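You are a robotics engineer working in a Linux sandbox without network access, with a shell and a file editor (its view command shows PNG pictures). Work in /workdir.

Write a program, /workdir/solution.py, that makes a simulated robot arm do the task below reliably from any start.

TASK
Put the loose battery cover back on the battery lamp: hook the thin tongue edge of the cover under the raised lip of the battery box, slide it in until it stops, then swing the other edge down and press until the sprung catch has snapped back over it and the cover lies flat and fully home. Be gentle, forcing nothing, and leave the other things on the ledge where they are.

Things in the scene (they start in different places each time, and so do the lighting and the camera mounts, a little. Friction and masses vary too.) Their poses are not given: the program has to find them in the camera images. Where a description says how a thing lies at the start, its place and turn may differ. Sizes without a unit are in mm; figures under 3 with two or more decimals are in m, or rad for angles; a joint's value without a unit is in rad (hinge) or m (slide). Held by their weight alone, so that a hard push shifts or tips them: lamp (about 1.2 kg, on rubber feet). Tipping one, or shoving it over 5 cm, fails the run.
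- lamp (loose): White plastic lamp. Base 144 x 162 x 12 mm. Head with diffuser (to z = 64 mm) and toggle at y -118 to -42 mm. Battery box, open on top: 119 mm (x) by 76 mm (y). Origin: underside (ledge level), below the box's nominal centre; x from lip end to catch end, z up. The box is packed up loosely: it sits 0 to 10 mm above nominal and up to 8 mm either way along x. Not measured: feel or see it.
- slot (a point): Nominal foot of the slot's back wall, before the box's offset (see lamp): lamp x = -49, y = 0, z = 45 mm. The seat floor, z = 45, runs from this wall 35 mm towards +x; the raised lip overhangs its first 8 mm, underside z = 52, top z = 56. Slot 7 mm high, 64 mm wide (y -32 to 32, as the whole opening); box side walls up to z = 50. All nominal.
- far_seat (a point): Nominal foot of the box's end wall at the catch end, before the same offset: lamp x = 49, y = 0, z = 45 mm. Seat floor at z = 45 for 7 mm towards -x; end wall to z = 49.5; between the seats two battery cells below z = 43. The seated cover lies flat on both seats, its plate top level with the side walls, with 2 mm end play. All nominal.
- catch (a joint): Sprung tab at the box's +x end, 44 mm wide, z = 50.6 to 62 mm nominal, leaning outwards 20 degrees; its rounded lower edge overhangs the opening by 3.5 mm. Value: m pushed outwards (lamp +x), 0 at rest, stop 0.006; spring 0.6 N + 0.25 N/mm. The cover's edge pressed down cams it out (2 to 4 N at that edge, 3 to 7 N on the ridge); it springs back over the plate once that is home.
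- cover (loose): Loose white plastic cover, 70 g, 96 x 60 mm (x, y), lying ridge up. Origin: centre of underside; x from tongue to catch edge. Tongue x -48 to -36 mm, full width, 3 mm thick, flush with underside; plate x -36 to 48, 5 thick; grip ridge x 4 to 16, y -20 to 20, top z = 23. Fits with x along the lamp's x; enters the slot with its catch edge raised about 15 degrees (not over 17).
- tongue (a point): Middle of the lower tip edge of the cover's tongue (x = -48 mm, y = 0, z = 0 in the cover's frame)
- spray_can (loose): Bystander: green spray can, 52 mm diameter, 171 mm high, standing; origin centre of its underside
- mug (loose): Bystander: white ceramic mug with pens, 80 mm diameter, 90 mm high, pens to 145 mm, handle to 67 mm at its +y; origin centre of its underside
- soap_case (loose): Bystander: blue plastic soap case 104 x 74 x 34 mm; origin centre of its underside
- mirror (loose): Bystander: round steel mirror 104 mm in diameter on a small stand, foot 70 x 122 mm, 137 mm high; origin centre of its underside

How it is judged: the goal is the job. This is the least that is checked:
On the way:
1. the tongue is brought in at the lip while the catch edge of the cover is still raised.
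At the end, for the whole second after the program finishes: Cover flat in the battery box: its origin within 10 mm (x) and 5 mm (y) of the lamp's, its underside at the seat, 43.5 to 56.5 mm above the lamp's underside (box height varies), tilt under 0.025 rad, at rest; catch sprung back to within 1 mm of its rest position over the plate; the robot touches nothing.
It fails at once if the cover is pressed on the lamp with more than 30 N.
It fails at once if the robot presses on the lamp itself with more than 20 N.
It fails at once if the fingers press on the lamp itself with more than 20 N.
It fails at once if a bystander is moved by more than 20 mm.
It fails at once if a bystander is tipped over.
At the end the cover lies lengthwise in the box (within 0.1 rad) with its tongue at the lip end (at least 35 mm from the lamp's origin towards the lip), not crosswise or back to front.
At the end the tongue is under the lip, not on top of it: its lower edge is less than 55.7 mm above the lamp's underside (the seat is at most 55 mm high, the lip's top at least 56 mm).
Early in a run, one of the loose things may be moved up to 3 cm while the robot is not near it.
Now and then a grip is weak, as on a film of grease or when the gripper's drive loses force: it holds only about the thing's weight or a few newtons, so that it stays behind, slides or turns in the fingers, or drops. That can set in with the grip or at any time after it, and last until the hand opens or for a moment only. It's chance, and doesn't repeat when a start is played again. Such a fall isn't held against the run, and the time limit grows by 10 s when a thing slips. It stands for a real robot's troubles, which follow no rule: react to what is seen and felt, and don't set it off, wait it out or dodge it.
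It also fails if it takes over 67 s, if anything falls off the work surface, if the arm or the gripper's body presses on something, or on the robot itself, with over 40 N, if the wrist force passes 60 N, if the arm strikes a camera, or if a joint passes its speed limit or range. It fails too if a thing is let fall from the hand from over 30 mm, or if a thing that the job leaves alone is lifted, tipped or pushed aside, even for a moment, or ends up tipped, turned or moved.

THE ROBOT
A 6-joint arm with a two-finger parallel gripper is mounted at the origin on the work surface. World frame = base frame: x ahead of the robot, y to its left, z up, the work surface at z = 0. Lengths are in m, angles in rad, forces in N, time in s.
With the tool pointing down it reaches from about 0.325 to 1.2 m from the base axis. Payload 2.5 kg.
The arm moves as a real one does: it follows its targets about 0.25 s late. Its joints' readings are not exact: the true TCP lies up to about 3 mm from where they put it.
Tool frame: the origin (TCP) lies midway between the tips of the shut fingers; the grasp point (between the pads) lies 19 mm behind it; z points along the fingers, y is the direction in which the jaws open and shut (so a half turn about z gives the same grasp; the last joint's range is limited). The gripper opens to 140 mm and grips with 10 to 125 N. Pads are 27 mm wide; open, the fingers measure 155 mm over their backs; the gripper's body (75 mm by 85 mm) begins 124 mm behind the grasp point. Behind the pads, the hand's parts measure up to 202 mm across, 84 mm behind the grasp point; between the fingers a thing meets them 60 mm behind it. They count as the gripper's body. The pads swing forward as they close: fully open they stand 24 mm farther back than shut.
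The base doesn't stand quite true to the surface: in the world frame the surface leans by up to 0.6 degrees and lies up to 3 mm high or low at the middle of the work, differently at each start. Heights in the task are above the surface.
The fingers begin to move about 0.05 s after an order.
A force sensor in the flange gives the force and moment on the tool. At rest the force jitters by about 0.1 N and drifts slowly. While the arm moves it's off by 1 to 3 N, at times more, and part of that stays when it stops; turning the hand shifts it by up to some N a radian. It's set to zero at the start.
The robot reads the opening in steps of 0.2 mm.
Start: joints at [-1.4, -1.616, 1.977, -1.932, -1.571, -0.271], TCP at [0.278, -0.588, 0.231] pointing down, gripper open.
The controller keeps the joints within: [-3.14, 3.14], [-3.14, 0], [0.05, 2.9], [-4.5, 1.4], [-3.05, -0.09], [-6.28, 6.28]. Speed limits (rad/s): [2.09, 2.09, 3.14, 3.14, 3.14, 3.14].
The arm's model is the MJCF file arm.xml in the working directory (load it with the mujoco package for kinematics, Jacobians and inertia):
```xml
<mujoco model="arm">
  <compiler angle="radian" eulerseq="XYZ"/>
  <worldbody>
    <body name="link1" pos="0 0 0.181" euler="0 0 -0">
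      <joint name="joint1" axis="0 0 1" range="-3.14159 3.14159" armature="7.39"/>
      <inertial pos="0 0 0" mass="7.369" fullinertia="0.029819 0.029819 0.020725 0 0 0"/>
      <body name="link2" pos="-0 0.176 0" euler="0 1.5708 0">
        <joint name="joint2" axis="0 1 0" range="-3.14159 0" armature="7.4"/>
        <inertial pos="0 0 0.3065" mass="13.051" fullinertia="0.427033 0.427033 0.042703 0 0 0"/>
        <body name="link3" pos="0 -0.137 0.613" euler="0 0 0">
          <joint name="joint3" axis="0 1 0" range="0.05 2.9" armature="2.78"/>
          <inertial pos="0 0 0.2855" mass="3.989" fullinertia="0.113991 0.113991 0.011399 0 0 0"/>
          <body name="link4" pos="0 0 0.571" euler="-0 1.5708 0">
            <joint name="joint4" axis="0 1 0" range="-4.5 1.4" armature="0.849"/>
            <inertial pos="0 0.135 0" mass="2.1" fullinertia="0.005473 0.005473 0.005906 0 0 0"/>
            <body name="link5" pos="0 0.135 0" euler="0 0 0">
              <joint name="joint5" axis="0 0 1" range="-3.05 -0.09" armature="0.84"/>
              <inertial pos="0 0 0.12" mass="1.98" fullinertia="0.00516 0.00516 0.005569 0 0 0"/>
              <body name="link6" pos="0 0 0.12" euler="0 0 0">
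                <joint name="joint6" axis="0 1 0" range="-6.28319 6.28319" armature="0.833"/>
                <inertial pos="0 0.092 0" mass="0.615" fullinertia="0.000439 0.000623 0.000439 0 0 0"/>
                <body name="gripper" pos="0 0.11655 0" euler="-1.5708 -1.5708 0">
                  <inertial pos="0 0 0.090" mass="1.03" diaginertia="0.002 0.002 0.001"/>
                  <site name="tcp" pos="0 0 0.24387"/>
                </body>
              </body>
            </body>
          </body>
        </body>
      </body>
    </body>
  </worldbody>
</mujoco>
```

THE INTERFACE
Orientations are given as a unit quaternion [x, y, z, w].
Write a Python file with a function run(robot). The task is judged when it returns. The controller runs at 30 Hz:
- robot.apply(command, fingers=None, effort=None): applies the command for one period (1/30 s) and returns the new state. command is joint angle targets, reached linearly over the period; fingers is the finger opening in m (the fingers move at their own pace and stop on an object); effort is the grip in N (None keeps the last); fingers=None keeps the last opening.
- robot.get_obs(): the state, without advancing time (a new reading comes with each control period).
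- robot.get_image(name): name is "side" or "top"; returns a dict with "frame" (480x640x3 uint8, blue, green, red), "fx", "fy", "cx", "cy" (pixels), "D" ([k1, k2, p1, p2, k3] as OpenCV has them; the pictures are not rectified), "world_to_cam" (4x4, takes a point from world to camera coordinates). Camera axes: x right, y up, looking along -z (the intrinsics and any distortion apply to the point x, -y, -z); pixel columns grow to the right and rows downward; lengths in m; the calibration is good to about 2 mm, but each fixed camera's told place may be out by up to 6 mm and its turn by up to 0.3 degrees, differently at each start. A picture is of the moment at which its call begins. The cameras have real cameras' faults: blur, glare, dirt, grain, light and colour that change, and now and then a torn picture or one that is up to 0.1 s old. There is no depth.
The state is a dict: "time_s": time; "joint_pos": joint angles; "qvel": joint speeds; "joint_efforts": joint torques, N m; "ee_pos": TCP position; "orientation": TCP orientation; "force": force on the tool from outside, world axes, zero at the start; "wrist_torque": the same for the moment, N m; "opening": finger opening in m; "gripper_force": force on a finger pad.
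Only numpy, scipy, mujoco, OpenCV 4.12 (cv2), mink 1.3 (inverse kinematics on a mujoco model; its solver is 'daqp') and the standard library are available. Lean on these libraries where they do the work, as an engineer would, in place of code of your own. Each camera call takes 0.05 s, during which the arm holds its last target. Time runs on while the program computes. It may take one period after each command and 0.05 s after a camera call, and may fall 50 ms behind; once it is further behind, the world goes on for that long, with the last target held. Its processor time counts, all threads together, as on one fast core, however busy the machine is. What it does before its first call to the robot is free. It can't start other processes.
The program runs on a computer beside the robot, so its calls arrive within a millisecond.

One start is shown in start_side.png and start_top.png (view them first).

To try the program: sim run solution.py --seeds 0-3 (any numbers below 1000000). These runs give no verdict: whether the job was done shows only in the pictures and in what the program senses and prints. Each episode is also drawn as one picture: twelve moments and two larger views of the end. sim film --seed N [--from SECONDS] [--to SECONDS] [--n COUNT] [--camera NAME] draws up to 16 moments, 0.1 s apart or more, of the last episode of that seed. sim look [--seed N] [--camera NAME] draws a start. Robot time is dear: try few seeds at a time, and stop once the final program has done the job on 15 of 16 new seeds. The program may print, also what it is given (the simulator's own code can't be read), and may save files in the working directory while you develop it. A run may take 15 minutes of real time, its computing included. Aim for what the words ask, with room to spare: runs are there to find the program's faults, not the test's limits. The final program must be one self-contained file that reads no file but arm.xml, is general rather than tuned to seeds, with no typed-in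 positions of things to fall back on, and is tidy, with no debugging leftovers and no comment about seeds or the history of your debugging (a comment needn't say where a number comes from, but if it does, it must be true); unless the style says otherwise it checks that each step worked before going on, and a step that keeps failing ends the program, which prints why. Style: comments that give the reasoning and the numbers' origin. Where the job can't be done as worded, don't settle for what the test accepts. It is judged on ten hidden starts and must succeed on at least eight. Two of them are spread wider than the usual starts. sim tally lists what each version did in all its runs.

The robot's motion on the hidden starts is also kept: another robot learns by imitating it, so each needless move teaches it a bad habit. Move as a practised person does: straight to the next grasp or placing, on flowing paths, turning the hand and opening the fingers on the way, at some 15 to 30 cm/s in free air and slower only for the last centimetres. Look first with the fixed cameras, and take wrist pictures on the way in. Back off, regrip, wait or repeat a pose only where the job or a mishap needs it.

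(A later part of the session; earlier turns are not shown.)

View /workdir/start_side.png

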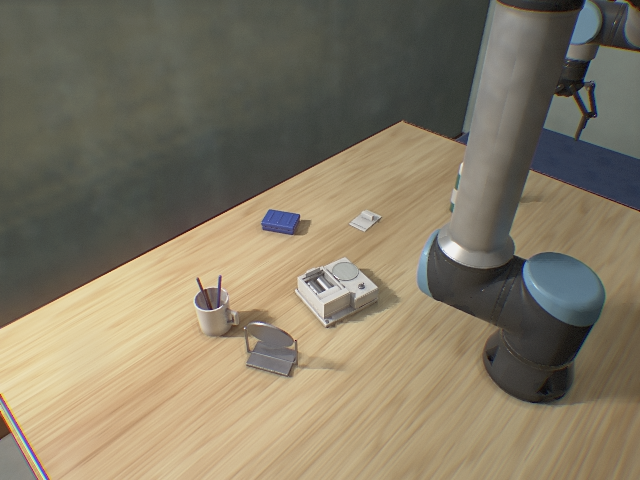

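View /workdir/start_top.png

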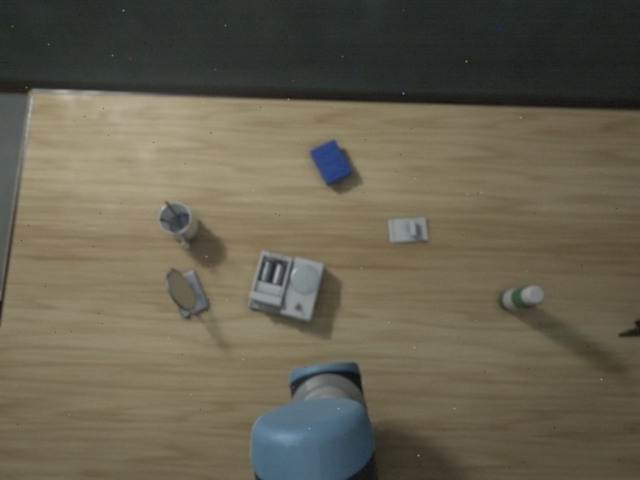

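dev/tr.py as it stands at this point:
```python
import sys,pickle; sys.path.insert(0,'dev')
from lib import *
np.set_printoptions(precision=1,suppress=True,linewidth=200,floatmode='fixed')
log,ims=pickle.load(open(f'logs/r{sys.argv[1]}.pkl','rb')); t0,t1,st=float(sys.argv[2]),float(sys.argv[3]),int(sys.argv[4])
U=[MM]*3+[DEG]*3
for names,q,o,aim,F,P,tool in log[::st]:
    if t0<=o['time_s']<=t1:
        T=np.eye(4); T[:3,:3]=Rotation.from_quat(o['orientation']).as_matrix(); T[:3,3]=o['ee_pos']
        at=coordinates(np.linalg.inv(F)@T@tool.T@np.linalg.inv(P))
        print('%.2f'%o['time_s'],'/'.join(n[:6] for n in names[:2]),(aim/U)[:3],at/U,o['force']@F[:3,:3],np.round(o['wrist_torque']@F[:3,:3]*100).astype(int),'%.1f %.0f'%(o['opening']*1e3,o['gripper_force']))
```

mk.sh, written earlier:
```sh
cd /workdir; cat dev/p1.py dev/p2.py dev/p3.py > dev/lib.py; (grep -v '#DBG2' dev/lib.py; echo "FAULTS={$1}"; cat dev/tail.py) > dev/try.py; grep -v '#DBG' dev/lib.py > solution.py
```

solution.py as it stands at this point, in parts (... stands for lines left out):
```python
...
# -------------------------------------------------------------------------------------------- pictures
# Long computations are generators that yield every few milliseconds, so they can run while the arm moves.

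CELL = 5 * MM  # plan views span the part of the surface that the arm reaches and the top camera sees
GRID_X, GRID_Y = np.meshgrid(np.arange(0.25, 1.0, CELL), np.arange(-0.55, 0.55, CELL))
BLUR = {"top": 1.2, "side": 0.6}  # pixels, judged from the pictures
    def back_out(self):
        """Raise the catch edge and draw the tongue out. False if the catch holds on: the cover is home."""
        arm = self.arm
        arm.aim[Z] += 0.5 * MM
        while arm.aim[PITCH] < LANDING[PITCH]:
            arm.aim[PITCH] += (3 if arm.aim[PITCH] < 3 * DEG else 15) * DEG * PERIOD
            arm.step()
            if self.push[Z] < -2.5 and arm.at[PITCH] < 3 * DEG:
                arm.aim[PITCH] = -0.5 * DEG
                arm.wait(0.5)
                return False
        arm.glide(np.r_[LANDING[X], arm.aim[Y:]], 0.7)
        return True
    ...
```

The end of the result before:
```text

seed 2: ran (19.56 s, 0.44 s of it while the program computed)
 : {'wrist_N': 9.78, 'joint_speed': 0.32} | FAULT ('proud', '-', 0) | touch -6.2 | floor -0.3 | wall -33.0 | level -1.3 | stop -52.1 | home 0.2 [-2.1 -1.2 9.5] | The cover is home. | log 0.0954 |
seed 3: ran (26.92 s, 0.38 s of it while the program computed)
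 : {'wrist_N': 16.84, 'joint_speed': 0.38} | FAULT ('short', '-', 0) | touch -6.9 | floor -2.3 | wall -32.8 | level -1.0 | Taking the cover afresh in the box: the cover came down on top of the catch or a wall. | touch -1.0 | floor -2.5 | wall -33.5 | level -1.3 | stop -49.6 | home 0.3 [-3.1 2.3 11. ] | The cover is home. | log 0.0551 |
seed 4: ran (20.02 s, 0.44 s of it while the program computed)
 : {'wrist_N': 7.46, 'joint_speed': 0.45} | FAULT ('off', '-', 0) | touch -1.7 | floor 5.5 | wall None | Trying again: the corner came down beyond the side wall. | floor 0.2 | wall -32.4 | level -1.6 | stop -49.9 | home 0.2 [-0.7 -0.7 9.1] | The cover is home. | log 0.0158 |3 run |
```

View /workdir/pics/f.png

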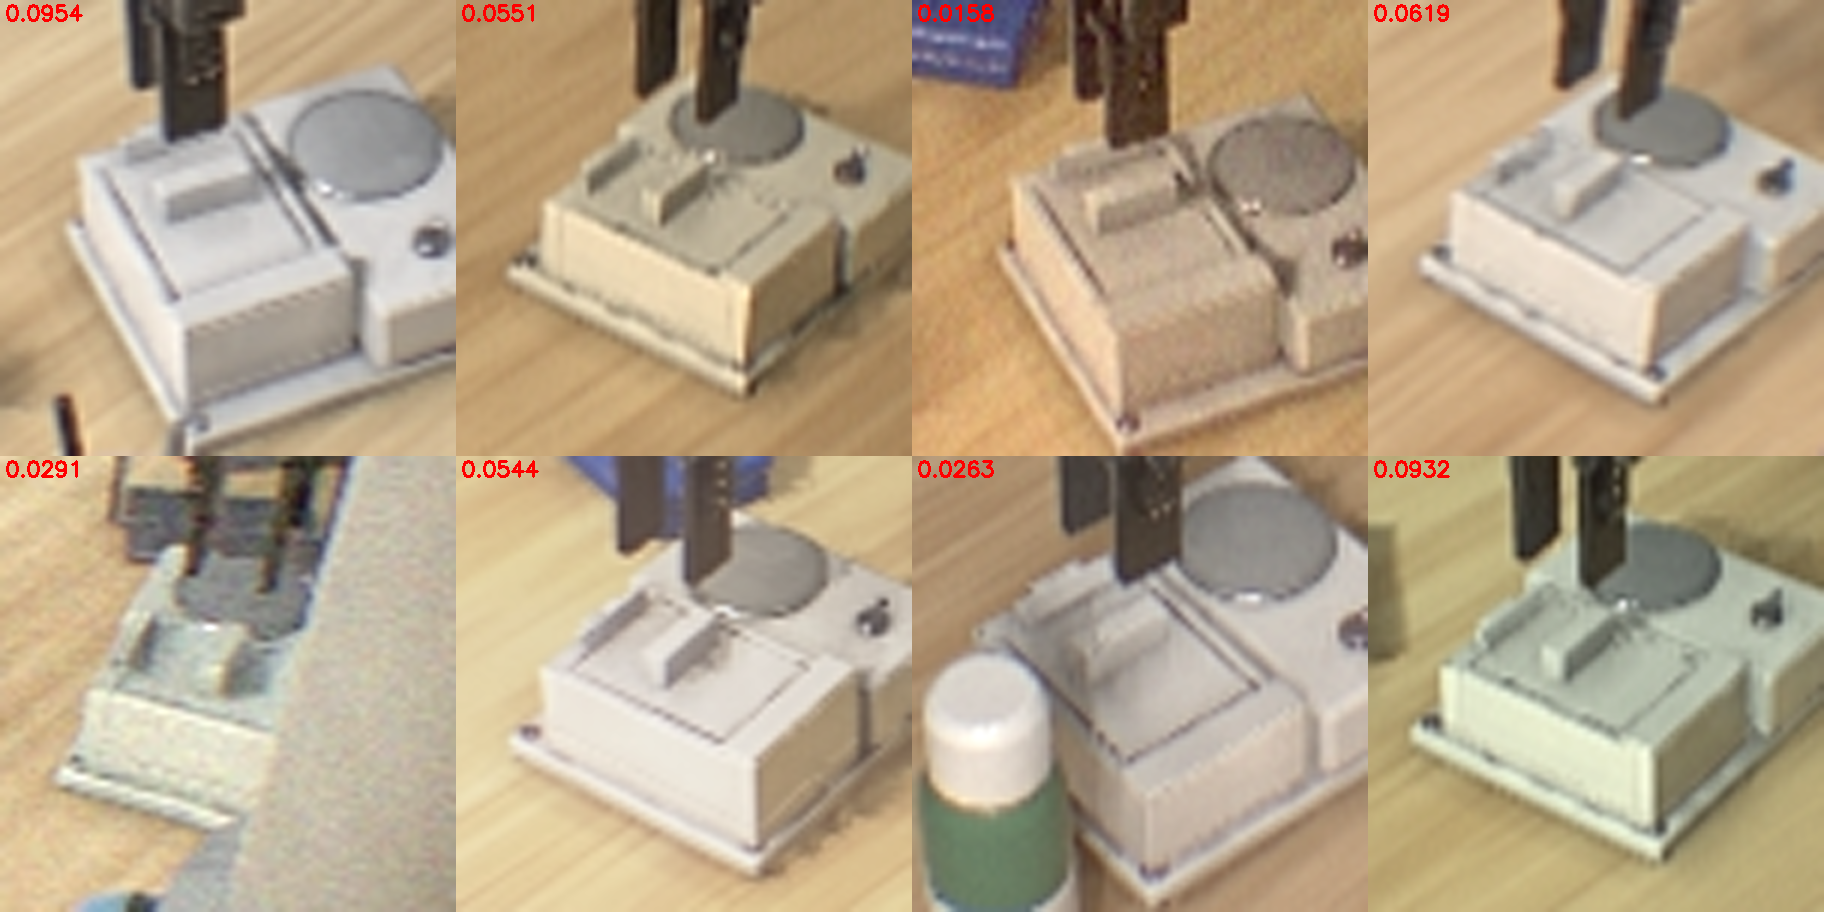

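```bash
cd /workdir; python dev/tr.py 0.0954 16.2 18 3; python - <<'E'
def rep(s,a,b):
    assert s.count(a)==1,(s.count(a),a); return s.replace(a,b)
s=open('dev/p3.py').read()
s=rep(s,'''        arm.aim[Z] += 0.5 * MM
        while arm.aim[PITCH] < LANDING[PITCH]:
            arm.aim[PITCH] += (3 if arm.aim[PITCH] < 3 * DEG else 15) * DEG * PERIOD
''','''        while arm.aim[PITCH] < LANDING[PITCH]:
            turn = (3 if arm.aim[PITCH] < 3 * DEG else 15) * DEG * PERIOD  # slowly while the catch may hold
            arm.aim[PITCH] += turn
            # A tongue that has been levered up comes down first, or the lip would hold on instead.
            arm.aim[Z] = max(self.floor + 1 * MM, arm.aim[Z] - 60 * MM * turn)
''')
s=rep(s,'''                arm.aim[PITCH] = -0.5 * DEG
                arm.wait(0.5)
''','''                arm.aim[[Z, PITCH]] = self.floor + 0.5 * MM, -0.5 * DEG
                arm.wait(0.5)
''')
open('dev/p3.py','w').write(s)
s=open('dev/p1.py').read()
s=rep(s,"# plan views span the part of the surface that the arm reaches and the top camera sees","# of the plan views, which span the working area in front of the arm")
open('dev/p1.py','w').write(s)
E
sh dev/mk.sh; awk 'length>120{print FILENAME": "FNR": "length}' solution.py; python -m pyflakes solution.py 2>&1 | head; sed -n '1,700p' solution.py | head -c 29000
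```

```bash
cd /workdir; sleep 2; awk '/^def find_lamp/,/^OPEN =/' solution.py; wc solution.py
```

```text
16.23 back_o/fit_co [-52.4 -30.9   1.5] [-52.3 -30.9   1.1  -0.0  -0.4   0.3] [-5.4  1.6  5.4] [-37   8   2] 9.8 41
16.32 back_o/fit_co [-52.4 -30.9   1.5] [-52.4 -30.9   1.2  -0.0  -0.3   0.3] [-4.5  2.8  1.0] [-2 -2  2] 9.8 41
16.43 back_o/fit_co [-52.4 -30.9   1.5] [-52.5 -30.9   1.3  -0.0  -0.1   0.3] [-4.2  2.7 -0.4] [-5 -5  4] 9.8 40
16.52 back_o/fit_co [-52.4 -30.9   1.5] [-52.5 -31.0   1.4  -0.0   0.2   0.3] [-4.3  2.3 -1.7] [-6  5  3] 9.8 40
16.62 back_o/fit_co [-52.4 -30.9   1.5] [-52.6 -31.0   1.3  -0.0   0.5   0.3] [-4.4  2.9 -4.0] [5 0 4] 9.8 40
16.73 wait/back_o [-52.4 -30.9   1.5] [-52.8 -31.1   1.2   0.0   0.6   0.3] [-4.2  2.5 -4.8] [  9 -11   5] 9.8 40
16.82 wait/back_o [-52.4 -30.9   1.5] [-52.7 -31.0   1.3   0.0   0.2   0.3] [-4.8  1.9 -1.7] [-7  3  3] 9.8 40
16.93 wait/back_o [-52.4 -30.9   1.5] [-52.4 -30.9   1.5  -0.0  -0.1   0.3] [-4.5  2.0 -0.5] [-3 -8  3] 9.8 40
17.02 wait/back_o [-52.4 -30.9   1.5] [-52.4 -30.9   1.5  -0.0  -0.3   0.3] [-4.2  2.1 -0.6] [-6 -8  2] 9.8 40
17.12 wait/back_o [-52.4 -30.9   1.5] [-52.3 -30.9   1.5  -0.0  -0.4   0.3] [-4.3  2.0 -0.2] [-11  -7   2] 9.8 41
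17.23 wait/withdr [535.7 217.7  58.8] [535.7 217.7  57.9 -20.9  -0.5   0.3] [-3.3  3.9 -0.3] [-7 -4  3] 19.8 0
17.32 glide/withdr [535.7 217.7  60.8] [535.7 217.7  58.3 -20.9  -0.5   0.3] [-3.3  3.8 -0.2] [-7 -4  2] 28.0 0
17.43 glide/withdr [535.7 217.7  70.0] [535.7 217.7  59.0 -20.9  -0.5   0.3] [-3.5  3.6 -1.0] [-6 -4  2] 28.0 0
17.52 glide/withdr [535.7 217.7  83.4] [535.6 217.7  62.4 -20.9  -0.5   0.3] [-3.4  3.8 -1.1] [-7 -4  3] 28.0 0
17.62 glide/withdr [535.7 217.7  98.0] [535.6 217.7  70.0 -20.9  -0.5   0.3] [-3.0  3.3 -0.4] [-6 -4  3] 28.0 0
17.73 glide/withdr [535.7 217.7 110.4] [535.8 217.7  81.0 -20.9  -0.5   0.3] [-3.6  3.3 -0.8] [-6 -4  2] 28.0 0
17.82 glide/withdr [535.7 217.7 117.4] [536.0 217.8  93.3 -20.9  -0.5   0.3] [-2.7  4.1 -0.0] [-6 -4  3] 28.0 0
17.93 wait/withdr [535.7 217.7 117.9] [536.1 217.8 104.3 -20.9  -0.5   0.3] [-3.7  3.5  0.4] [-6 -4  3] 28.0 0
solution.py: 318: 121
solution.py: 670: 123
solution.py: 893: 121
"""Put the battery cover back on the lamp.

The fixed cameras may each be a centimetre out, while the cover has 2 mm to spare on either side. So the
pictures bring the cover to within a few millimetres, and the rest is felt: one corner of the tongue is
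set on the seat, slid to the side wall, levelled, slid under the lip to the stop, and the far edge is
swung down and pressed home. Lengths are in m and angles in rad; sizes of parts are from the task
description unless a comment says otherwise.
"""
import time
from collections import deque, namedtuple

import cv2
import mink
import mujoco
import numpy as np
from scipy.ndimage import maximum_filter
from scipy.optimize import approx_fprime
from scipy.spatial import ConvexHull
from scipy.spatial.transform import Rotation

cv2.setNumThreads(1)  # the processor time of all threads counts, so more threads gain nothing
MM = 1e-3
DEG = np.pi / 180
X, Y, Z, YAW, PITCH, ROLL = range(6)


class Mishap(Exception):
    """A step did not work; the text says how."""


class Astray(Mishap):
    """The hand met something in free air, or met nothing where it should have."""


class Lost(Mishap):
    """The cover is not in the fingers, or not where they were to take it."""


def pose(x=0.0, y=0.0, z=0.0, yaw=0.0, pitch=0.0, roll=0.0):
    """4x4 pose. Positive pitch raises the +x end, positive roll raises the +y side."""
    T = np.eye(4)
    T[:3, :3] = Rotation.from_euler("ZYX", [yaw, -pitch, roll]).as_matrix()
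    T[:3, 3] = x, y, z
    return T


def coordinates(T):
    """The six numbers from which pose() makes T."""
    return np.r_[T[:3, 3], Rotation.from_matrix(T[:3, :3]).as_euler("ZYX") * [1, -1, 1]]


def place(T, points):
    return np.asarray(points) @ T[:3, :3].T + T[:3, 3]


def wrap(angle):
    return (angle + np.pi) % (2 * np.pi) - np.pi


# ---------------------------------------------------------------------------------------------- shapes
# A solid is a list of upright prisms, written in mm. Faces with the same name share a colour. "Loose"
# parts can shift against the rest: the battery box on the lamp, the fingers on the cover.

Part = namedtuple("Part", "name top outline z loose")


def block(name, x, y, z, top=None, loose=False):
    outline = np.array([[x[0], y[0]], [x[1], y[0]], [x[1], y[1]], [x[0], y[1]]])
    return Part(name, top or name, outline * MM, np.array(z) * MM, loose)


def disc(name, x, y, radius, z):
    a = np.arange(16) * np.pi / 8
    outline = np.c_[x + radius * np.cos(a), y + radius * np.sin(a)]
    return Part(name, name + " top", outline * MM, np.array(z) * MM, False)


# The head's outline, diffuser and toggle were measured in the cameras' pictures. The cells are drawn as
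# narrow strips, so that a glint along a cell gets a colour of its own and does not pull at the pose.
LAMP = [
    block("base", (-72, 72), (-119, 42), (3, 12)),
    block("white", (-70, 70), (-117, -44), (12, 47)),
    disc("diffuser", 22, -81, 36, (47, 50)),
    disc("toggle", -45, -82, 6, (47, 52)),
    block("white", (-61, 58), (-38, 38), (12, 45), loose=True),
    *[block(f"cells {y}", (-14, 42), (y, y + 8), (45, 45), loose=True) for y in range(-32, 32, 8)],
    block("white", (-41, 58), (32, 38), (45, 50), loose=True),
    block("wall", (-41, 58), (-38, -32), (45, 50), "white", loose=True),
    block("end wall", (49, 58), (-32, 32), (45, 49.5), loose=True),
    block("white", (-61, -41), (-38, 38), (45, 56), loose=True),
    block("catch", (47, 52), (-22, 22), (50.6, 62), loose=True),
]
# The step behind the tongue shows as a dark line, and the ridge shades the plate beside it.
COVER = [
    block("plate", (-48, -38), (-30, 30), (0, 3)),
    block("plate", (-38, -36), (-30, 30), (0, 3), "step"),
    block("plate", (-36, 48), (-30, 30), (0, 5)),
    block("plate", (-5, 4), (-24, 24), (5, 5), "shade a"),
    block("plate", (16, 28), (-24, 24), (5, 5), "shade b"),
    block("ridge", (4, 16), (-20, 20), (5, 23), "plate"),
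]
HELD_COVER = COVER + [
    block("finger", (-4, 4), (-12, 12), (6.5, 60), loose=True),
    block("finger", (16, 24), (-12, 12), (6.5, 60), loose=True),
]
SEAT = 45 * MM  # nominal height of the seat floor
PLATE = 5 * MM  # thickness of the cover's plate
GRIP = pose(10 * MM, 0, 6.5 * MM)  # fingertips in the cover's frame: astride the ridge, just off the plate


def corners_of(solid):
    return np.vstack([np.c_[part.outline, np.full(len(part.outline), z)] for part in solid for z in part.z])


def visible_faces(solid, T, eye):
    """The faces that a solid at T turns to the eye, far ones first, each as (colour name, corners, loose)."""
    eye = (eye - T[:3, 3]) @ T[:3, :3]
    low = np.array([[*part.outline.min(0), part.z[0]] for part in solid])
    high = np.array([[*part.outline.max(0), part.z[1]] for part in solid])
    # A part is behind another if a plane parts them and the eye is on the other's side of it.
    apart = high[:, None] <= low[None] + 1e-9
    behind = ((apart & (eye > high)[:, None]) | (apart.transpose(1, 0, 2) & (eye < low)[:, None])).any(2)
    behind &= ~behind.T
    left, faces = list(range(len(solid))), []
    while left:
        name, top, outline, (z0, z1), loose = solid[left.pop(np.argmin(behind[np.ix_(left, left)].sum(0)))]
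        for i, (a, b) in enumerate(zip(outline, np.roll(outline, -1, 0))):
            if z1 > z0 and (eye[0] - a[0]) * (b[1] - a[1]) > (eye[1] - a[1]) * (b[0] - a[0]):
                corners = np.array([[*a, z0], [*b, z0], [*b, z1], [*a, z1]])
                faces.append(((name, i if len(outline) == 4 else 0), corners, loose))
        faces.append((top, np.c_[outline, np.full(len(outline), z1)], loose))
    return faces


# A model turns parameters into the solid's pose and a function that moves its loose corners.

def lamp_model(p):
    """x, y, yaw, and the box's offset along and up. Raising the box leaves its foot on the base."""
    return pose(p[0], p[1], 0, p[2]), lambda c: c + [p[3], 0, 0] + np.outer(c[:, Z] > 20 * MM, [0, 0, p[4]])


def cover_model(p):
    """x, y, yaw."""
    return pose(p[0], p[1], 0, p[2]), lambda c: c


# -------------------------------------------------------------------------------------------- pictures
# Long computations are generators that yield every few milliseconds, so they can run while the arm moves.

CELL = 5 * MM  # of the plan views, which span the working area in front of the arm
GRID_X, GRID_Y = np.meshgrid(np.arange(0.25, 1.0, CELL), np.arange(-0.55, 0.55, CELL))
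BLUR = {"top": 1.2, "side": 0.6}  # pixels, judged from the pictures


class View:
    """A camera's picture, divided by the local colour of the wood so that the lighting drops out.

    `bright` is 1 on bare wood. `white` (blue less red) is 0 on wood, lit or shaded, and high on plastic.
    `clear` is 0 where the arm is in the way.
    """

    def __init__(self, name, shots, arm, earlier=None):
        self.name, self.hand = name, arm.hand
        T = np.diag([1.0, -1.0, -1.0]) @ np.asarray(shots[0]["world_to_cam"])[:3]
        self.R, self.t = T[:, :3], T[:, 3]
        self.eye = -self.R.T @ self.t
        self.focal = np.array([shots[0]["fx"], shots[0]["fy"]])
        self.centre = np.array([shots[0]["cx"], shots[0]["cy"]])
        self.D = np.asarray(shots[0]["D"], float)
        frame = shots[0]["frame"]
        if len(shots) == 3:  # the median of three drops grain and a torn picture
            b, c = shots[1]["frame"], shots[2]["frame"]
            frame = np.maximum(np.minimum(frame, b), np.minimum(np.maximum(frame, b), c))
        self.clear = np.ones(frame.shape[:2], np.uint8)
        self.clear = self.clear_of(arm)
        small = cv2.resize(frame, None, fx=1 / 8, fy=1 / 8, interpolation=cv2.INTER_AREA)
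        if earlier is not None:
            small = np.where(self.clear[4::8, 4::8, None], small, earlier.wood)
        self.wood = cv2.medianBlur(small, 21)
        relative = frame / cv2.resize(self.wood.astype(np.float32) + 2, frame.shape[1::-1])
        mix = np.float32([[1 / 3, 1 / 3, 1 / 3], [2, 0, -2], [0, 0, 1]])
        self.bright, self.white, self.red = cv2.split(cv2.transform(relative, mix))

    def project(self, points):
        c = points @ self.R.T + self.t
        n = c[..., :2] / c[..., 2:]
        r2 = (n * n).sum(-1, keepdims=True)
        # The tangential terms are left out: they amount to less than a tenth of a pixel.
        return n * (1 + r2 * (self.D[0] + r2 * (self.D[1] + r2 * self.D[4]))) * self.focal + self.centre

    def sample(self, image, points):
        uv = self.project(points).astype(np.float32)
        return cv2.remap(image, uv, None, cv2.INTER_LINEAR, borderMode=cv2.BORDER_REPLICATE)

    def plan(self, image, z):
        """The picture as a map of the plane at height z."""
        return self.sample(image, np.dstack([GRID_X, GRID_Y, np.full_like(GRID_X, z)]))

    def silhouette(self, points, grow=0):
        mask = np.zeros_like(self.clear)
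        cv2.fillConvexPoly(mask, cv2.convexHull(np.round(self.project(points)).astype(np.int32)), 1)
        return (cv2.dilate if grow >= 0 else cv2.erode)(mask, np.ones((2 * abs(grow) + 1,) * 2, np.uint8))

    def clear_of(self, arm):
        """1 where the arm, as it stands now, leaves this camera's view free (the fingertips apart)."""
        clear = 1 - self.silhouette(arm.linkage)
        for point in arm.spine:
            c = self.R @ point + self.t
            radius = 0.11 if point[Z] < 0.25 and np.hypot(*point[:2]) < 0.25 else 0.07  # the shoulder is thicker
            if c[Z] > 0.2:
                centre = np.int32(c[:2] / c[Z] * self.focal + self.centre)
                cv2.circle(clear, centre, int(radius * self.focal[0] / c[Z]), 0, -1)
        return clear


class Patch:
    """Draws a solid over its part of a picture, giving each face the colour that fits the picture best."""

    FINE = 3  # subpixels per pixel
    SECTORS = 12  # the ground round the solid is coloured in sectors, which take up its shadow

    def __init__(self, view, faces, T, margin, clear):
        self.view = view
        names = {}
        self.labels = [names.setdefault(name, len(names) + self.SECTORS) for name, _, _ in faces]
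        self.count = len(names) + self.SECTORS
        self.ends = np.cumsum([0] + [len(corners) for _, corners, _ in faces])
        self.corners = np.vstack([corners for _, corners, _ in faces])
        self.loose = np.concatenate([np.full((len(corners), 1), loose) for _, corners, loose in faces])
        uv = view.project(place(T, self.corners))
        self.origin = np.floor(uv.min(0) - margin).astype(int)
        self.w, self.h = np.ceil(uv.max(0) + margin).astype(int) - self.origin
        at = np.ix_(np.clip(self.origin[1] + np.arange(self.h), 0, clear.shape[0] - 1),
                    np.clip(self.origin[0] + np.arange(self.w), 0, clear.shape[1] - 1))
        self.data = np.c_[view.bright[at].ravel(), view.white[at].ravel()]
        self.clear = clear[at].ravel()
        y, x = np.mgrid[:self.h * self.FINE, :self.w * self.FINE]
        self.slots = (y // self.FINE * self.w + x // self.FINE).ravel() * self.count
        turn = np.arctan2(y - y.mean(), x - x.mean()) / (2 * np.pi)
        self.ground = (np.floor(turn * self.SECTORS) % self.SECTORS).astype(np.uint8)

    def draw(self, T, shift):
        uv = self.view.project(place(T, np.where(self.loose, shift(self.corners), self.corners)))
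        uv = np.round(((uv - self.origin + 0.5) * self.FINE - 0.5) * 16).astype(np.int32)
        labels = self.ground.copy()
        for label, a, b in zip(self.labels, self.ends, self.ends[1:]):
            cv2.fillConvexPoly(labels, uv[a:b], label, shift=4)
        return labels

    def colour(self, labels):
        """Choose the colours, playing down pixels that fit badly. False if too little is in view."""
        share = np.bincount(self.slots + labels.ravel(), minlength=self.w * self.h * self.count)
        share = share.astype(np.float32).reshape(self.h, self.w, -1) / self.FINE ** 2
        inside = (share[..., :self.SECTORS].sum(2) < 0.5).astype(np.uint8)
        near = cv2.dilate(inside, cv2.getStructuringElement(cv2.MORPH_ELLIPSE, (9, 9))).ravel()
        self.used = np.flatnonzero(near & self.clear)
        if len(self.used) <= 0.35 * near.sum():
            return False
        self.share = cv2.GaussianBlur(share, (0, 0), BLUR[self.view.name]).reshape(-1, self.count)[self.used]
        data = self.data[self.used] - self.data[self.used].mean(0)
        self.weight = np.ones(len(data), np.float32)
        for _ in range(2):
            colours = self.solve(data)
            self.rest = data - self.share @ colours
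            error = (self.rest ** 2).sum(1)
            self.noise = 3 * np.median(error) + 1e-4
            self.weight = 1 / (1 + error / self.noise)
        self.palette = np.zeros((1, 256, 2), np.float32)
        self.palette[0, :self.count] = colours
        self.explained = 1 - error.sum() / (data ** 2).sum()
        return True
< truncated lines 293-316 >
...eld
            if not patch.colour(patch.draw(*model(start + d * unit))):
                return None
            slopes = []
            for step in np.eye(len(unit)) * stride:
                yield
                ahead, back = (patch.paint(patch.draw(*model(start + (d + s) * unit))) for s in (step, -step))
                slopes.append((ahead - back) / (2 * stride))
            J = np.stack(slopes, -1).reshape(len(patch.used), -1)
            J = (J - patch.share @ patch.solve(J)).reshape(-1, len(unit))  # what recolouring can't imitate
            W = J.T * np.repeat(patch.weight, 2) / (10 * patch.noise)  # some ten neighbouring pixels err together
            H, pull = H + W @ J, pull + W @ patch.rest.ravel()
        # Playing down misfits shortens the steps while the drawing is far off, so those are stretched.
        d = d + np.linalg.solve(H, pull) * (1.5 if stride > 1 else 1)
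    return start + d * unit, np.sqrt(np.diag(np.linalg.inv(H))) * unit


Fit = namedtuple("Fit", "p sigma explained view")  # `explained` is the share of the picture's variance


def fit(view, solid, model, start, unit, spread, clear=None, strides=(4, 4, 3, 2, 1.5, 1, 1)):
    """Fit one solid in one picture; None if it is hidden."""
    T = model(start)[0]
    patch = Patch(view, visible_faces(solid, T, view.eye), T, 5 + 2 * strides[0], view.clear if clear is None else clear)
    result = yield from refine([(patch, model)], start, unit, spread, strides)
    return result and Fit(*result, patch.explained, view)


def soft_box(u, v, x, y):
    """1 inside a rectangle given in mm and 0 outside, with edges as soft as the top camera's."""
    def ramp(s, ends):
        return np.clip(np.minimum(s - ends[0], ends[1] - s) / 7 + 0.5, 0, 1)
    return ramp(u, x) * ramp(v, y)


def rectangle_scores(plan, half_length, half_width, angles):
    """How like a light rectangle on a darker ground a plan view is (-1 to 1), by angle and place."""
    radius = np.hypot(half_length, half_width) + 12
    n = round(radius * MM / CELL)
    y, x = np.mgrid[-n:n + 1, -n:n + 1] * CELL / MM
    window = (np.hypot(x, y) <= radius).astype(np.float32)
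    window /= window.sum()
    variance = cv2.filter2D(plan * plan, -1, window) - cv2.filter2D(plan, -1, window) ** 2
    spread = np.sqrt(np.abs(variance) + 0.03 ** 2)  # the floor keeps wood grain from scoring
    scores = []
    for a in angles:
        yield
        t = soft_box(x * np.cos(a) + y * np.sin(a), y * np.cos(a) - x * np.sin(a),
                     (-half_length, half_length), (-half_width, half_width))
        t -= (t * window).sum()
        scores.append(cv2.filter2D(plan, -1, np.float32(t * window / np.sqrt((t * t * window).sum()))) / spread)
    return np.array(scores)


def peak(scores, angles):
    k, i, j = np.unravel_index(scores.argmax(), scores.shape)
    return np.array([GRID_X[i, j], GRID_Y[i, j], angles[k]]), scores[k, i, j]


def ridge_evidence(view, T):
    """Positive if a cover at T has its bright ridge top and dark tongue step where they belong."""
    def level(x, z, half_width):
        line = np.c_[np.full(9, x), np.linspace(-half_width, half_width, 9), np.full(9, z)] * MM
        return view.sample(view.bright, place(T, line)[None]).mean()
    ridge = level(10, 23, 14) - (level(0, 23, 14) + level(20, 23, 14)) / 2
    step = (level(-42, 4, 22) + level(-31, 5, 22)) / 2 - level(-36.5, 4, 22)
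    return ridge + step


def fit_held_cover(view, grip, camera_error, clear):
    """Fit cover and fingers together. The parameters are how far the camera misplaces both (across and
    up the picture), and the fingers' y, z and roll on the cover, relative to GRIP."""
    start = np.r_[view.R[:2] @ camera_error, coordinates(np.linalg.inv(GRIP) @ grip)[[Y, Z, ROLL]]]

    def model(p):
        fingers = GRIP @ pose(0, p[2], p[3], 0, 0, p[4]) @ np.linalg.inv(GRIP)
        T = pose(*(p[:2] @ view.R[:2])) @ view.hand @ np.linalg.inv(fingers @ GRIP)
        return T, lambda c: place(fingers, c)

    found = yield from fit(view, HELD_COVER, model, start, [MM, MM, MM, MM, 1.5 * DEG], [9, 9, 6, 4, 4], clear,
                           strides=(4, 4, 4, 3, 2, 1.5, 1, 1))
    return found, found and model(found.p)[0]


# ------------------------------------------------------------------------------------------------- arm

PERIOD = 1 / 30
SHUTTER = 0.05  # a camera call holds the arm's target this long
NEXT_PERIOD = object()  # yielded by a background job that has nothing to do for now


def finish(job):
    """Run a generator to its end at once and return its result."""
    try:
        while True:
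            next(job)
    except StopIteration as end:
        return end.value


class Arm:
    """Steers a chosen point of the hand in a chosen frame, and lets a job think and look in between.

    The hand's frame is at the TCP, with z up the fingers and x along the jaws' travel, so that it lines
    up with the frame of a cover held by its ridge.
    """

    def __init__(self, robot):
        self.robot = robot
        self.model = mujoco.MjModel.from_xml_path("arm.xml")
        self.data = mujoco.MjData(self.model)
        self.ik = mink.Configuration(self.model)
        self.task = mink.FrameTask("tcp", "site", position_cost=1.0, orientation_cost=1.0)
        self.limits = [mink.ConfigurationLimit(self.model)]
        self.tool = np.array([[0, 1, 0, 0], [1, 0, 0, 0], [0, 0, -1, 0], [0, 0, 0, 1.0]])
        self.forces = deque(maxlen=12)
        self.fingers = self.effort = self.job = self.wanted = self.shot = None
        self.read(robot.get_obs())
        self.ik.update(np.asarray(self.obs["joint_pos"]))
        self.frame, self.point, self.aim = np.eye(4), np.eye(4), coordinates(self.hand)

    def read(self, obs):
        self.obs = obs
        self.forces.append(np.array(obs["force"]))
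        tcp = np.eye(4)
        tcp[:3, :3], tcp[:3, 3] = Rotation.from_quat(obs["orientation"]).as_matrix(), obs["ee_pos"]
        self.hand = tcp @ self.tool.T
        self.empty = obs["opening"] < 5 * MM  # shut on nothing; the 12 mm ridge reads about 10, as the pads give
        if not self.empty:
            self.last_full = self.hand  # so this is where the hand was when it lost the cover

    @property
    def spine(self):
        """Points along the middle of the links, from the base to the gripper's body."""
        self.data.qpos[:] = self.obs["joint_pos"]
        mujoco.mj_kinematics(self.model, self.data)
        origins, axes = self.data.xpos, self.data.xmat.reshape(-1, 3, 3)
        elbow = origins[2] + 0.613 * axes[2][:, Z]  # the upper arm's length in arm.xml
        knots = [*origins[:3], elbow, *origins[3:], place(self.hand, [0, 0, 0.19])]
        return np.vstack([np.linspace(a, b, 2 + int(np.linalg.norm(b - a) / 0.04)) for a, b in zip(knots, knots[1:])])

    @property
    def linkage(self):
        """Corners of a hull round the fingers' links, from 45 mm above the tips (sizes from pictures)."""
        half = self.obs["opening"] / 2
        levels = (half + 0.016, 0.016, 0.045), (half + 0.045, 0.02, 0.09), (half + 0.06, 0.035, 0.16)
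        return place(self.hand, [[i * x, j * y, z] for x, y, z in levels for i in (-1, 1) for j in (-1, 1)])

    def steer(self, frame, point):
        """From now on `aim` is the pose in `frame` of the frame in which the hand's pose is `point`."""
        target = self.frame @ pose(*self.aim) @ self.point
        self.frame, self.point = frame, point
        self.aim = coordinates(np.linalg.inv(frame) @ target @ np.linalg.inv(point))

    def swap_jaws(self):
        """Turn the hand's frame by half a turn: the same grasp with the jaws' roles exchanged."""
        self.steer(np.eye(4), np.eye(4))
        self.aim = coordinates(pose(*self.aim) @ pose(yaw=np.pi))
        self.tool = pose(yaw=np.pi) @ self.tool
        self.hand = self.hand @ pose(yaw=np.pi)

    @property
    def at(self):
        """Where the steered point really is."""
        return coordinates(np.linalg.inv(self.frame) @ self.hand @ np.linalg.inv(self.point))

    @property
    def dt(self):
        """How far along a path the next target should be. The time that a picture takes is made up half
        before it and half after, which keeps the motion even."""
        return PERIOD + SHUTTER / 2 * ((self.wanted is not None) + (self.shot is not None))

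    def force(self, samples=2):
        """The latest force, in the steering frame's axes."""
        return np.mean(list(self.forces)[-samples:], 0) @ self.frame[:3, :3]

    def force_before(self):
        """The force 0.2 to 0.4 s ago. The sensor's zero wanders, so a touch shows against this."""
        return np.mean(list(self.forces)[:6], 0) @ self.frame[:3, :3]

    def expect(self, force):
        """Take this as the force of the recent past, so that the last touch does not colour the next."""
        self.forces.extend([self.frame[:3, :3] @ force] * self.forces.maxlen)

    def step(self):
        """Send `aim` for one period, then take the picture the job wants, or let it think."""
        self.task.set_target(mink.SE3.from_matrix(self.frame @ pose(*self.aim) @ self.point @ self.tool))
        for _ in range(2):
            velocity = mink.solve_ik(self.ik, [self.task], 1.0, "daqp", damping=1e-9, limits=self.limits)
            self.ik.integrate_inplace(velocity, 1.0)
        self.read(self.robot.apply(self.ik.q.copy(), self.fingers, self.effort))
        self.shot = self.wanted and self.robot.get_image(self.wanted)
        self.wanted = None
        deadline = time.process_time() + 0.5 * PERIOD  # the other half is for the job's last slice and the IK
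        while self.job and self.wanted is None and time.process_time() < deadline:
            request = next(self.job, StopIteration)
            if request is NEXT_PERIOD:
                break
            if request is StopIteration:
                self.job = None
            else:
                self.wanted = request

    def start(self, job):
        """Run a generator in the background. When it yields a camera's name, it resumes with `shot` set."""
        self.job, self.wanted = job, None

    def wait(self, seconds):
        for _ in range(round(seconds / PERIOD)):
            self.step()

    def travel(self, controls, turn=(0.0, 0.8), end_speed=0.005, until=None):
        """Follow a Bezier curve from `aim` at up to 0.28 m/s, slowing to `end_speed` at its end.

        controls() gives the curve's further control points, the last of them the goal. It is asked again
        each period, so the goal can follow what the cameras see. The hand turns during the part of the
        curve given by `turn`. Once until() is true the arm brakes. Returns whether it got to the end.
        """
        start = self.aim.copy()
        points = eased = np.array(controls())
        u = np.linspace(0, 1, 81)[:, None]
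        blend = np.clip((u - turn[0]) / (turn[1] - turn[0]), 0, 1)
        blend = blend * blend * (3 - 2 * blend)
        done, speed, braking = 0.0, 0.0, False
        self.expect(self.force())
        while True:
            dt, latest = self.dt, np.array(controls())
            eased = eased + (latest - eased) * 0.35  # two stages, so that a new goal is taken up smoothly
            points = points + (eased - points) * 0.35
            curve = np.vstack([start, points])[:, None, :3]
            while len(curve) > 1:
                curve = curve[:-1] + (curve[1:] - curve[:-1]) * u
            path = np.c_[curve[0], start[3:] + (points[-1, 3:] - start[3:]) * blend]
            # A radian counts as 0.14 m, which keeps the turn under 2 rad/s (the wrist's limit is 3.14).
            steps = np.linalg.norm(np.diff(path, axis=0) * [1, 1, 1, 0.14, 0.14, 0.14], axis=1)
            length = np.r_[0, np.cumsum(steps + 1e-9)]
            gone = np.interp(done, u[:, 0], length)
            left = length[-1] - gone
            # The arm lags by 0.25 s, so it can keep to a slowing-down that is no sharper than that.
            speed = min(speed + (-1.2 if braking else 0.7) * dt, 0.28, end_speed + min(left / 0.25, np.sqrt(left)))
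            if speed <= 0:
                return False
            done = np.interp(gone + speed * dt, length, u[:, 0])
            self.aim = np.array([np.interp(done, u[:, 0], column) for column in path.T])
            self.step()
            # In free air the reading changed by up to 5 N in trials; a fast arm gets a wider margin.
            if np.linalg.norm(self.force() - self.force_before()) > (12 if speed > 0.08 else 8):
                self.aim[:3] = self.at[:3]
                raise Astray("the hand ran into something")
            braking = braking or bool(until and until())
            if done == 1 and np.abs(latest - points)[-1, :3].max() < MM:
                return not braking

    def glide(self, goal, seconds, each=None):
        """A short, smooth, straight move; each() is called every period."""
        start = self.aim.copy()
        for u in np.linspace(0, 1, round(seconds / PERIOD) + 1)[1:]:
            self.aim = start + (goal - start) * u * u * (3 - 2 * u)
            self.step()
            if each:
                each()

    def feel(self, axis, speed, limit, threshold, each=None):
        """Creep down a coordinate until something pushes back by `threshold` N (upwards, for the roll).

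        Returns where that happened, with the target drawn back to there, or None at `limit`.
        """
        while self.at[axis] > limit:
            self.aim[axis] -= speed * self.dt
            self.step()
            if each:
                each()
            if (self.force() - self.force_before())[Z if axis == ROLL else axis] > threshold:
                self.aim[axis] = self.at[axis]
                return self.aim[axis]
        self.aim[axis] = limit
        return None


# ----------------------------------------------------------------------------------------------- scene

LAMP_UNIT = np.array([MM, MM, 0.7 * DEG, MM, MM])
COVER_UNIT = np.array([MM, MM, 1.5 * DEG])
UNDERSIDE = np.array([[x, y, 0] for x in range(-48, 49, 4) for y in range(-30, 31, 4)]) * MM  # of the cover


class Thing:
    """The lamp or the cover: how each camera first saw it, and how it has moved since (x, y, yaw)."""

    def __init__(self, solid, model, unit, fits):
        self.solid, self.model, self.unit = solid, model, unit
        self.fits = {found.view.name: found for found in fits}
        self.corners = corners_of(solid)
        self.moved, self.moved_weight = np.zeros(3), np.zeros(3)
        self.unconfirmed = None  # a move that only one picture has shown so far
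        weights = [1 / (found.sigma[2] ** 2 + (0.3 * DEG) ** 2) for found in fits]  # a camera's turn errs too
        self.yaw = np.average([found.p[2] for found in fits], weights=weights)

    def landmark(self, found):
        """The point that stands for the thing: the middle of the box's seat, or of the cover."""
        T, shift = self.model(found.p)
        return place(T, shift(np.array([[0, 0, S
```

```text
def find_lamp(views):
    """The lamp is the big white rectangle seen from above; its dark cells tell which way it is turned."""
    top, angles = views["top"], np.arange(0, 180, 6) * DEG
    middle, score = peak((yield from rectangle_scores(top.plan(top.white, 0.04), 71, 80, angles)), angles)
    if score < 0.6:
        raise Mishap("the lamp is not to be seen")
    u, v = np.meshgrid(np.arange(-60, 61, 4.0), np.arange(-112, 37, 4.0))
    pattern = -soft_box(u, v, (-14, 42), (-32, 32)) - 0.4 * (np.hypot(u - 22, v + 81) < 36)
    points = np.dstack([u, v, np.full_like(u, 48)]) * MM
    turns = [pose(*middle[:2], 0, middle[2] + k * np.pi / 2) @ pose(y=39 * MM) for k in range(4)]
    matt = [cv2.morphologyEx(view.bright, cv2.MORPH_OPEN, np.ones((5, 5), np.uint8)) for view in views.values()]
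    T = max(turns, key=lambda T: sum(np.corrcoef(view.sample(image, place(T, points)).ravel(), pattern.ravel())[0, 1]
                                     for view, image in zip(views.values(), matt)))
    start = np.r_[coordinates(T)[[X, Y, YAW]], 0, 5 * MM]
    # The box's place along x shows best from above, and its height only from the side.
    above = yield from fit(top, LAMP, lamp_model, start, LAMP_UNIT, [9, 9, 9, 5, 1])
    if above is None:
        raise Mishap("the lamp is hidden")
    # Looking aslant, the side camera may misplace the lamp by 30 mm along its line of sight.
    side, rough = views["side"], []
    sight = (above.p[:2] - side.eye[:2]) / np.linalg.norm(above.p[:2] - side.eye[:2])
    for along in (-18 * MM, 0, 18 * MM):
        start = above.p + np.r_[along * sight, 0, 0, 0]
        rough.append((yield from fit(side, LAMP, lamp_model, start, LAMP_UNIT, [9, 9, 1, 0.1, 0.1], strides=(5, 5, 4, 3))))
    aside = max(filter(None, rough), key=lambda found: found.explained, default=None)
    if aside:
        aside = yield from fit(side, LAMP, lamp_model, aside.p, LAMP_UNIT, [9, 9, 3, 2, 3])
    return Thing(LAMP, lamp_model, LAMP_UNIT, [above] + [aside] * bool(aside and aside.explained > 0.55))


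def likeness(found, lamp):
    """How like the cover a fitted candidate is: (its ridge evidence, its colour's misfit to the lamp's)."""
    view, T = found.view, cover_model(found.p)[0]
    on_lamp, points = lamp.outline(view, -3) > 0, place(T, UNDERSIDE * 0.85 + [0, 0, PLATE])[None]
    ratio = np.percentile(view.sample(view.red, points), 35) / np.percentile(view.red[on_lamp], 70)
    return ridge_evidence(view, T), abs(1 - ratio)


def find_cover(views, lamp, near=True):
    """The cover is the small white rectangle with a ridge that every camera able to see the spot shows
    lying on the surface. `near` masks the part of the plan to search. None if there is none."""
    angles = np.arange(0, 180, 12) * DEG
    maps, clear, total, cameras = {}, {}, 0.0, 0.0
    for name, view in views.items():
        clear[name] = view.clear & (1 - lamp.outline(view, 1))
        scores = yield from rectangle_scores(view.plan(view.white * clear[name], PLATE), 48, 30, angles)
        not_blue = cv2.blur(view.plan(view.red, PLATE), (9, 9)) > 0.6  # the soap case is about the same size
        visible = cv2.blur(view.plan(np.float32(clear[name]), PLATE), (13, 13)) > 0.75
        maps[name] = scores * not_blue
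        # Each camera may be 10 mm out, so its scores are spread that far before they are added.
        total, cameras = total + maximum_filter(maps[name], (1, 5, 5)) * visible, cameras + visible
    total = total / (np.maximum(cameras, 1) + 0.1) * near  # two cameras agreeing count for more than one
    best_merit, best = 0.55, None
    for _ in range(5):
        middle, score = peak(total, angles)
        distance = np.hypot(GRID_X - middle[0], GRID_Y - middle[1])
        total[:, distance < 0.06] = 0
        if score + 0.1 < best_merit:
            break
        around = (distance < 0.025) & (np.abs(wrap(2 * (angles - middle[2]))) < 30 * DEG)[:, None, None]
        starts = {name: peak(maps[name] * around, angles) for name in views}
        for turn in (0, np.pi):
            fits = []
            for name, (start, own_score) in starts.items():
                if own_score > 0.45:
                    found = yield from fit(views[name], COVER, cover_model, np.r_[start[:2], middle[2] + turn],
                                           COVER_UNIT, [9, 9, 9], clear[name], strides=(4, 3, 2, 1, 1))
                    fits += [found] * bool(found and found.explained > 0.6)
            if not fits:
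                continue
            # The mirror's foot fits well but is darker and has no ridge; the can and the mug fit badly.
            # In trial pictures the cover's merit was over 0.7, and that of other things at most 0.55.
            evidence, tint = np.mean([likeness(found, lamp) for found in fits], 0)
            merit = score + 0.2 * np.tanh(evidence / 0.2) - tint - np.mean([1 - found.explained for found in fits])
            if evidence > 0.05 and merit > best_merit:
                best_merit, best = merit, Thing(COVER, cover_model, COVER_UNIT, fits)
    return best


def resting_pose(supports, x, y, yaw):
    """How a cover laid at (x, y, yaw) comes to rest: on the convex hull of the blocks' tops under it."""
    under = place(pose(x, y, 0, yaw), UNDERSIDE)[:, None, :2]
    low, high = supports
    heights = (((under > low[:, :2]) & (under < high[:, :2])).all(2) * high[:, Z]).max(1)
    planes = ConvexHull(np.vstack([np.c_[UNDERSIDE[:, :2], heights], [0, 0, -1]])).equations
    planes = planes[planes[:, Z] > 0]
    a, b, c, d = planes[np.argmin(-planes[:, 3] / planes[:, Z])]
    return np.array([x, y, -d / c, yaw, np.arctan(-a / c), np.arctan(-b / c)])


def find_cover_on_lamp(views, lamp, offset, guess):
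    """The pose, in the lamp's frame, of a cover that fell on the lamp near `guess` (x, y, yaw), or None.

    White on white it shows no outline to search for. So resting poses are scored by how much they turn
    white of what was not white in the first pictures, and the best are then fitted in both cameras at
    once, with the lamp drawn behind them. `offset` is that of the box.
    """
    cameras = []
    for name, first in lamp.fits.items():
        view, (T, shift) = views[name], lamp_model(np.r_[first.p[:3] + lamp.moved, first.p[3:]])
        slide = np.diff(view.project(lamp.landmark(first) + np.outer([0, 1], [*lamp.moved[:2], 0])), axis=0)
        before = cv2.warpAffine(cv2.merge([first.view.bright, first.view.white]), np.c_[np.eye(2), slide.T],
                                view.clear.shape[::-1])
        now = cv2.merge([view.bright, view.white])
        white = np.percentile(before[lamp.outline(view, -3) > 0], 70, axis=0)
        gain = np.minimum(np.abs(now - before).sum(2), 0.5) - np.minimum(np.abs(now - white).sum(2), 0.5)
        faces = [(n, shift(c) if loose else c, False) for n, c, loose in visible_faces(LAMP, T, view.eye)]
        cameras.append((view, T, np.float32(gain * view.clear), faces))

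    spans = [corners_of([part]) + part.loose * offset for part in LAMP]
    supports = np.array([c.min(0) for c in spans]), np.array([c.max(0) for c in spans])
    steps = np.arange(-48, 49, 8) * MM
    poses = [resting_pose(supports, guess[0] + x, guess[1] + y, guess[2] + turn)
             for x in steps for y in steps for turn in np.arange(-36, 37, 12) * DEG]
    poses = np.array([p for p in poses if np.hypot(p[PITCH], p[ROLL]) < 35 * DEG])
    if len(poses) == 0:
        return None
    scores = np.array([sum(view.sample(gain, place(T @ pose(*p), UNDERSIDE + [0, 0, PLATE])[None]).mean()
                           + 0.2 * ridge_evidence(view, T @ pose(*p)) for view, T, gain, _ in cameras) for p in poses])
    unit, results = np.array([MM, MM, MM, 1.5 * DEG, 1.5 * DEG, 2 * DEG]), []
    for _ in range(8):
        start = poses[scores.argmax()]
        scores[(np.abs(poses - start)[:, [X, Y, YAW]] < [10 * MM, 10 * MM, 15 * DEG]).all(1)] = -np.inf
        back, patches = np.linalg.inv(pose(*start)), []
        for view, T, _, faces in cameras:
            lying = [(n, place(pose(*start), c), True) for n, c, _ in visible_faces(COVER, T @ pose(*start), view.eye)]
            patches.append((Patch(view, faces + lying, T, 13, view.clear),
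                            lambda p, T=T: (T, lambda c: place(pose(*p) @ back, c))))
        result = finish(refine(patches, start, unit, [8, 8, 3, 6, 3, 3], (4, 4, 3, 2, 1, 1)))
        if result:
            evidence = np.mean([ridge_evidence(view, T @ pose(*result[0])) for view, T, _, _ in cameras])
            results.append((np.mean([patch.explained for patch, _ in patches]) + 0.2 * evidence, evidence, result[0]))
    _, evidence, best = max(results, key=lambda result: result[0], default=(0, 0, None))
    return pose(*best) if evidence > 0.05 else None


class Scene:
    """Where the box and the cover are, in the arm's own reckoning, from all that has been seen and felt."""

    def __init__(self, arm):
        self.arm = arm
        self.touches = []  # points of the surface that the fingers have felt
        self.held = []  # pictures of the cover in the present grip: (Fit, pixel of the cover's origin)
        self.earlier = []  # sightings from earlier grips: (the cover's origin, its pixel)
        self.grip = GRIP
        self.views = {}
        self.views = self.look_well()
        self.lamp = finish(find_lamp(self.views))
        self.cover = finish(find_cover(self.views, self.lamp))
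        if self.cover is None:
            raise Mishap("the cover is not to be seen")
        self.rise = np.clip(self.lamp.fits["side"].p[4], MM, 9 * MM) if "side" in self.lamp.fits else 5 * MM
        self.solve()

    @property
    def box(self):
        """Frame of the battery box: the lamp's axes, with its origin in the middle of the seat."""
        return pose(*self.box_at + [*self.lamp.moved[:2], 0], self.lamp.yaw + self.lamp.moved[2])

    @property
    def cover_pose(self):
        return pose(*self.cover_at + [*self.cover.moved[:2], 0], self.cover.yaw + self.cover.moved[2])

    @property
    def sightings(self):
        """Of the held cover. A stale picture shows the moving hand behind its place, and is left out."""
        if not self.held:
            return self.earlier
        errors = np.array([found.p[:2] for found, _ in self.held])
        usual = np.median(errors, 0) if len(errors) > 2 else errors[0]
        return self.earlier + [((found.view.hand @ np.linalg.inv(self.grip))[:3, 3], pixel)
                               for found, pixel in self.held if np.linalg.norm(found.p[:2] - usual) < 5 * MM]

    @property
    def slid(self):
        """Whether the last two pictures show the cover sunk or turned in the fingers, well beyond noise."""
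        return len(self.held) > 1 and all(found.p[3] > 6 * MM or abs(found.p[4]) > 7 * DEG
                                          for found, _ in self.held[-2:])

    def solve(self):
        """Least squares over the cameras' errors, the surface's height and lean, and the things' places.

        Seeing the cover in the hand ties the side camera to the arm. The unknowns are scaled by their
        standard deviations, taken as a little over half the limits that the task gives.
        """
        things = self.lamp, self.cover
        guess = np.array([np.mean([t.landmark(found)[:2] for found in t.fits.values()], 0) for t in things])
        seen = [(k, name, found.view.project(thing.landmark(found)))
                for k, thing in enumerate(things) for name, found in thing.fits.items()]
        in_hand = [np.array(column) for column in zip(*self.sightings)]

        def surface(e, xy):
            return e[12] * 2 * MM + (xy - guess.mean(0)) @ e[13:15] * 0.3 * DEG

        def places(e):
            xy = guess + e[16:].reshape(2, 2) * MM
            return np.c_[xy, surface(e, xy) + [SEAT + self.rise + e[15] * 2.5 * MM, PLATE]]

        def misplaced(e, name, points):
            error = e[:6] if name == "top" else e[6:12]
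            skew = np.cross(np.eye(3), error[3:] * 0.17 * DEG)
            return error[:3] * 3.5 * MM + (points - self.views[name].eye) @ skew

        def project(e, name, points):
            return self.views[name].project(points + misplaced(e, name, points))

        def residuals(e):
            at = places(e)
            parts = [e[:16]] + [(project(e, name, at[k]) - pixel) / 0.5 for k, name, pixel in seen]
            parts += [[(surface(e, point[:2]) - point[Z]) / MM for point in self.touches]]
            if in_hand:  # these pictures share most of their errors, so together they count as one
                points, pixels = in_hand
                parts += [(project(e, "side", points) - pixels).ravel() / (0.4 * np.sqrt(len(points)))]
            return np.concatenate(parts)

        nominal = np.zeros(20)  # the errors are so small that the problem is linear
        slopes = approx_fprime(nominal, residuals, 1e-3)
        best = np.linalg.lstsq(slopes, -residuals(nominal), rcond=None)[0]
        self.box_at, plate = places(best)
        self.side_error = misplaced(best, "side", plate)
        self.cover_at = plate - [0, 0, PLATE]

    def look_well(self):
        """Both cameras, with the arm at rest."""
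        return {name: View(name, [self.arm.robot.get_image(name) for _ in range(3)], self.arm, self.views.get(name))
                for name in BLUR}

    def look(self, name):
        yield name
        return View(name, [self.arm.shot], self.arm, self.views[name])

    def watch_cover(self):
        """On the way to the cover: look whether it has been moved, until the fingers are almost there."""
        while self.arm.hand[Z, 3] > self.cover_at[Z] + (0.07 if self.cover.unconfirmed is None else 0.025):
            name = np.linalg.norm(self.arm.hand[:3, 3] - self.cover_at) < 0.4 and self.cover.best_camera(self.arm)
            if name:
                view = yield from self.look(name)
                yield from self.cover.follow(view, view.clear)
            yield from [NEXT_PERIOD] * (8 if name and self.cover.unconfirmed is None else 2)

    def watch_lamp(self, view):
        """One look at whether the lamp has been moved; `view` is used if it is of the right camera."""
        name = self.lamp.best_camera(self.arm)
        if name:
            if view.name != name:
                view = yield from self.look(name)
            yield from self.lamp.follow(view, view.clear & (1 - view.silhouette(self.held_corners(view, HELD_COVER), 4)))

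    def held_corners(self, view, solid):
        """Where the held cover's corners should appear to this camera."""
        return place(view.hand @ np.linalg.inv(self.grip), corners_of(solid)) + self.side_error * (view.name == "side")

    def new_grip(self):
        self.earlier, self.held, self.grip = self.sightings, [], GRIP

    def watch_carry(self):
        """While carrying: see how the cover sits in the fingers, and keep an eye on the lamp."""
        while True:
            view = yield from self.look("side")
            # White on white, the cover's edges are lost against the lamp, so that part is left out.
            inside = view.silhouette(self.held_corners(view, COVER), -3)
            clear = view.clear & (inside | (1 - self.lamp.outline(view, 2)))
            found, T = yield from fit_held_cover(view, self.grip, self.side_error, clear)
            if found and found.explained > 0.6:
                self.held.append((found, view.project(T[:3, 3])))
                offsets, weights = zip(*[(f.p[2], 1 / f.sigma[2] ** 2) for f, _ in self.held])
                self.grip = GRIP @ pose(y=np.average(offsets, weights=weights))
                yield NEXT_PERIOD
                self.solve()
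            yield from self.watch_lamp(view)
            yield from [NEXT_PERIOD] * (6 if self.lamp.unconfirmed is None else 1)

    def find_on_surface(self, views, last_seen):
        """Look for a lost cover within 15 cm of where it was last; True if it lies on the surface."""
        near = np.hypot(GRID_X - last_seen[X, 3], GRID_Y - last_seen[Y, 3]) < 0.15
        cover = finish(find_cover(views, self.lamp, near))
        if cover:
            self.cover = cover
            self.solve()
        return cover is not None

    def find_on_lamp(self, views, last_seen):
        """The world pose of a lost cover that lies on the lamp, or None."""
        offset = np.array([self.lamp.fits["top"].p[3], 0, self.rise])
        lamp = self.box @ pose(*-offset - [0, 0, SEAT])
        found = find_cover_on_lamp(views, self.lamp, offset, coordinates(np.linalg.inv(lamp) @ last_seen)[[X, Y, YAW]])
        return None if found is None else lamp @ found


# ------------------------------------------------------------------------------------------------- job

OPEN = 56 * MM  # 22 mm to spare on each side of the ridge, with the fingertips still over the plate
 1303  8552 65604 solution.py
```

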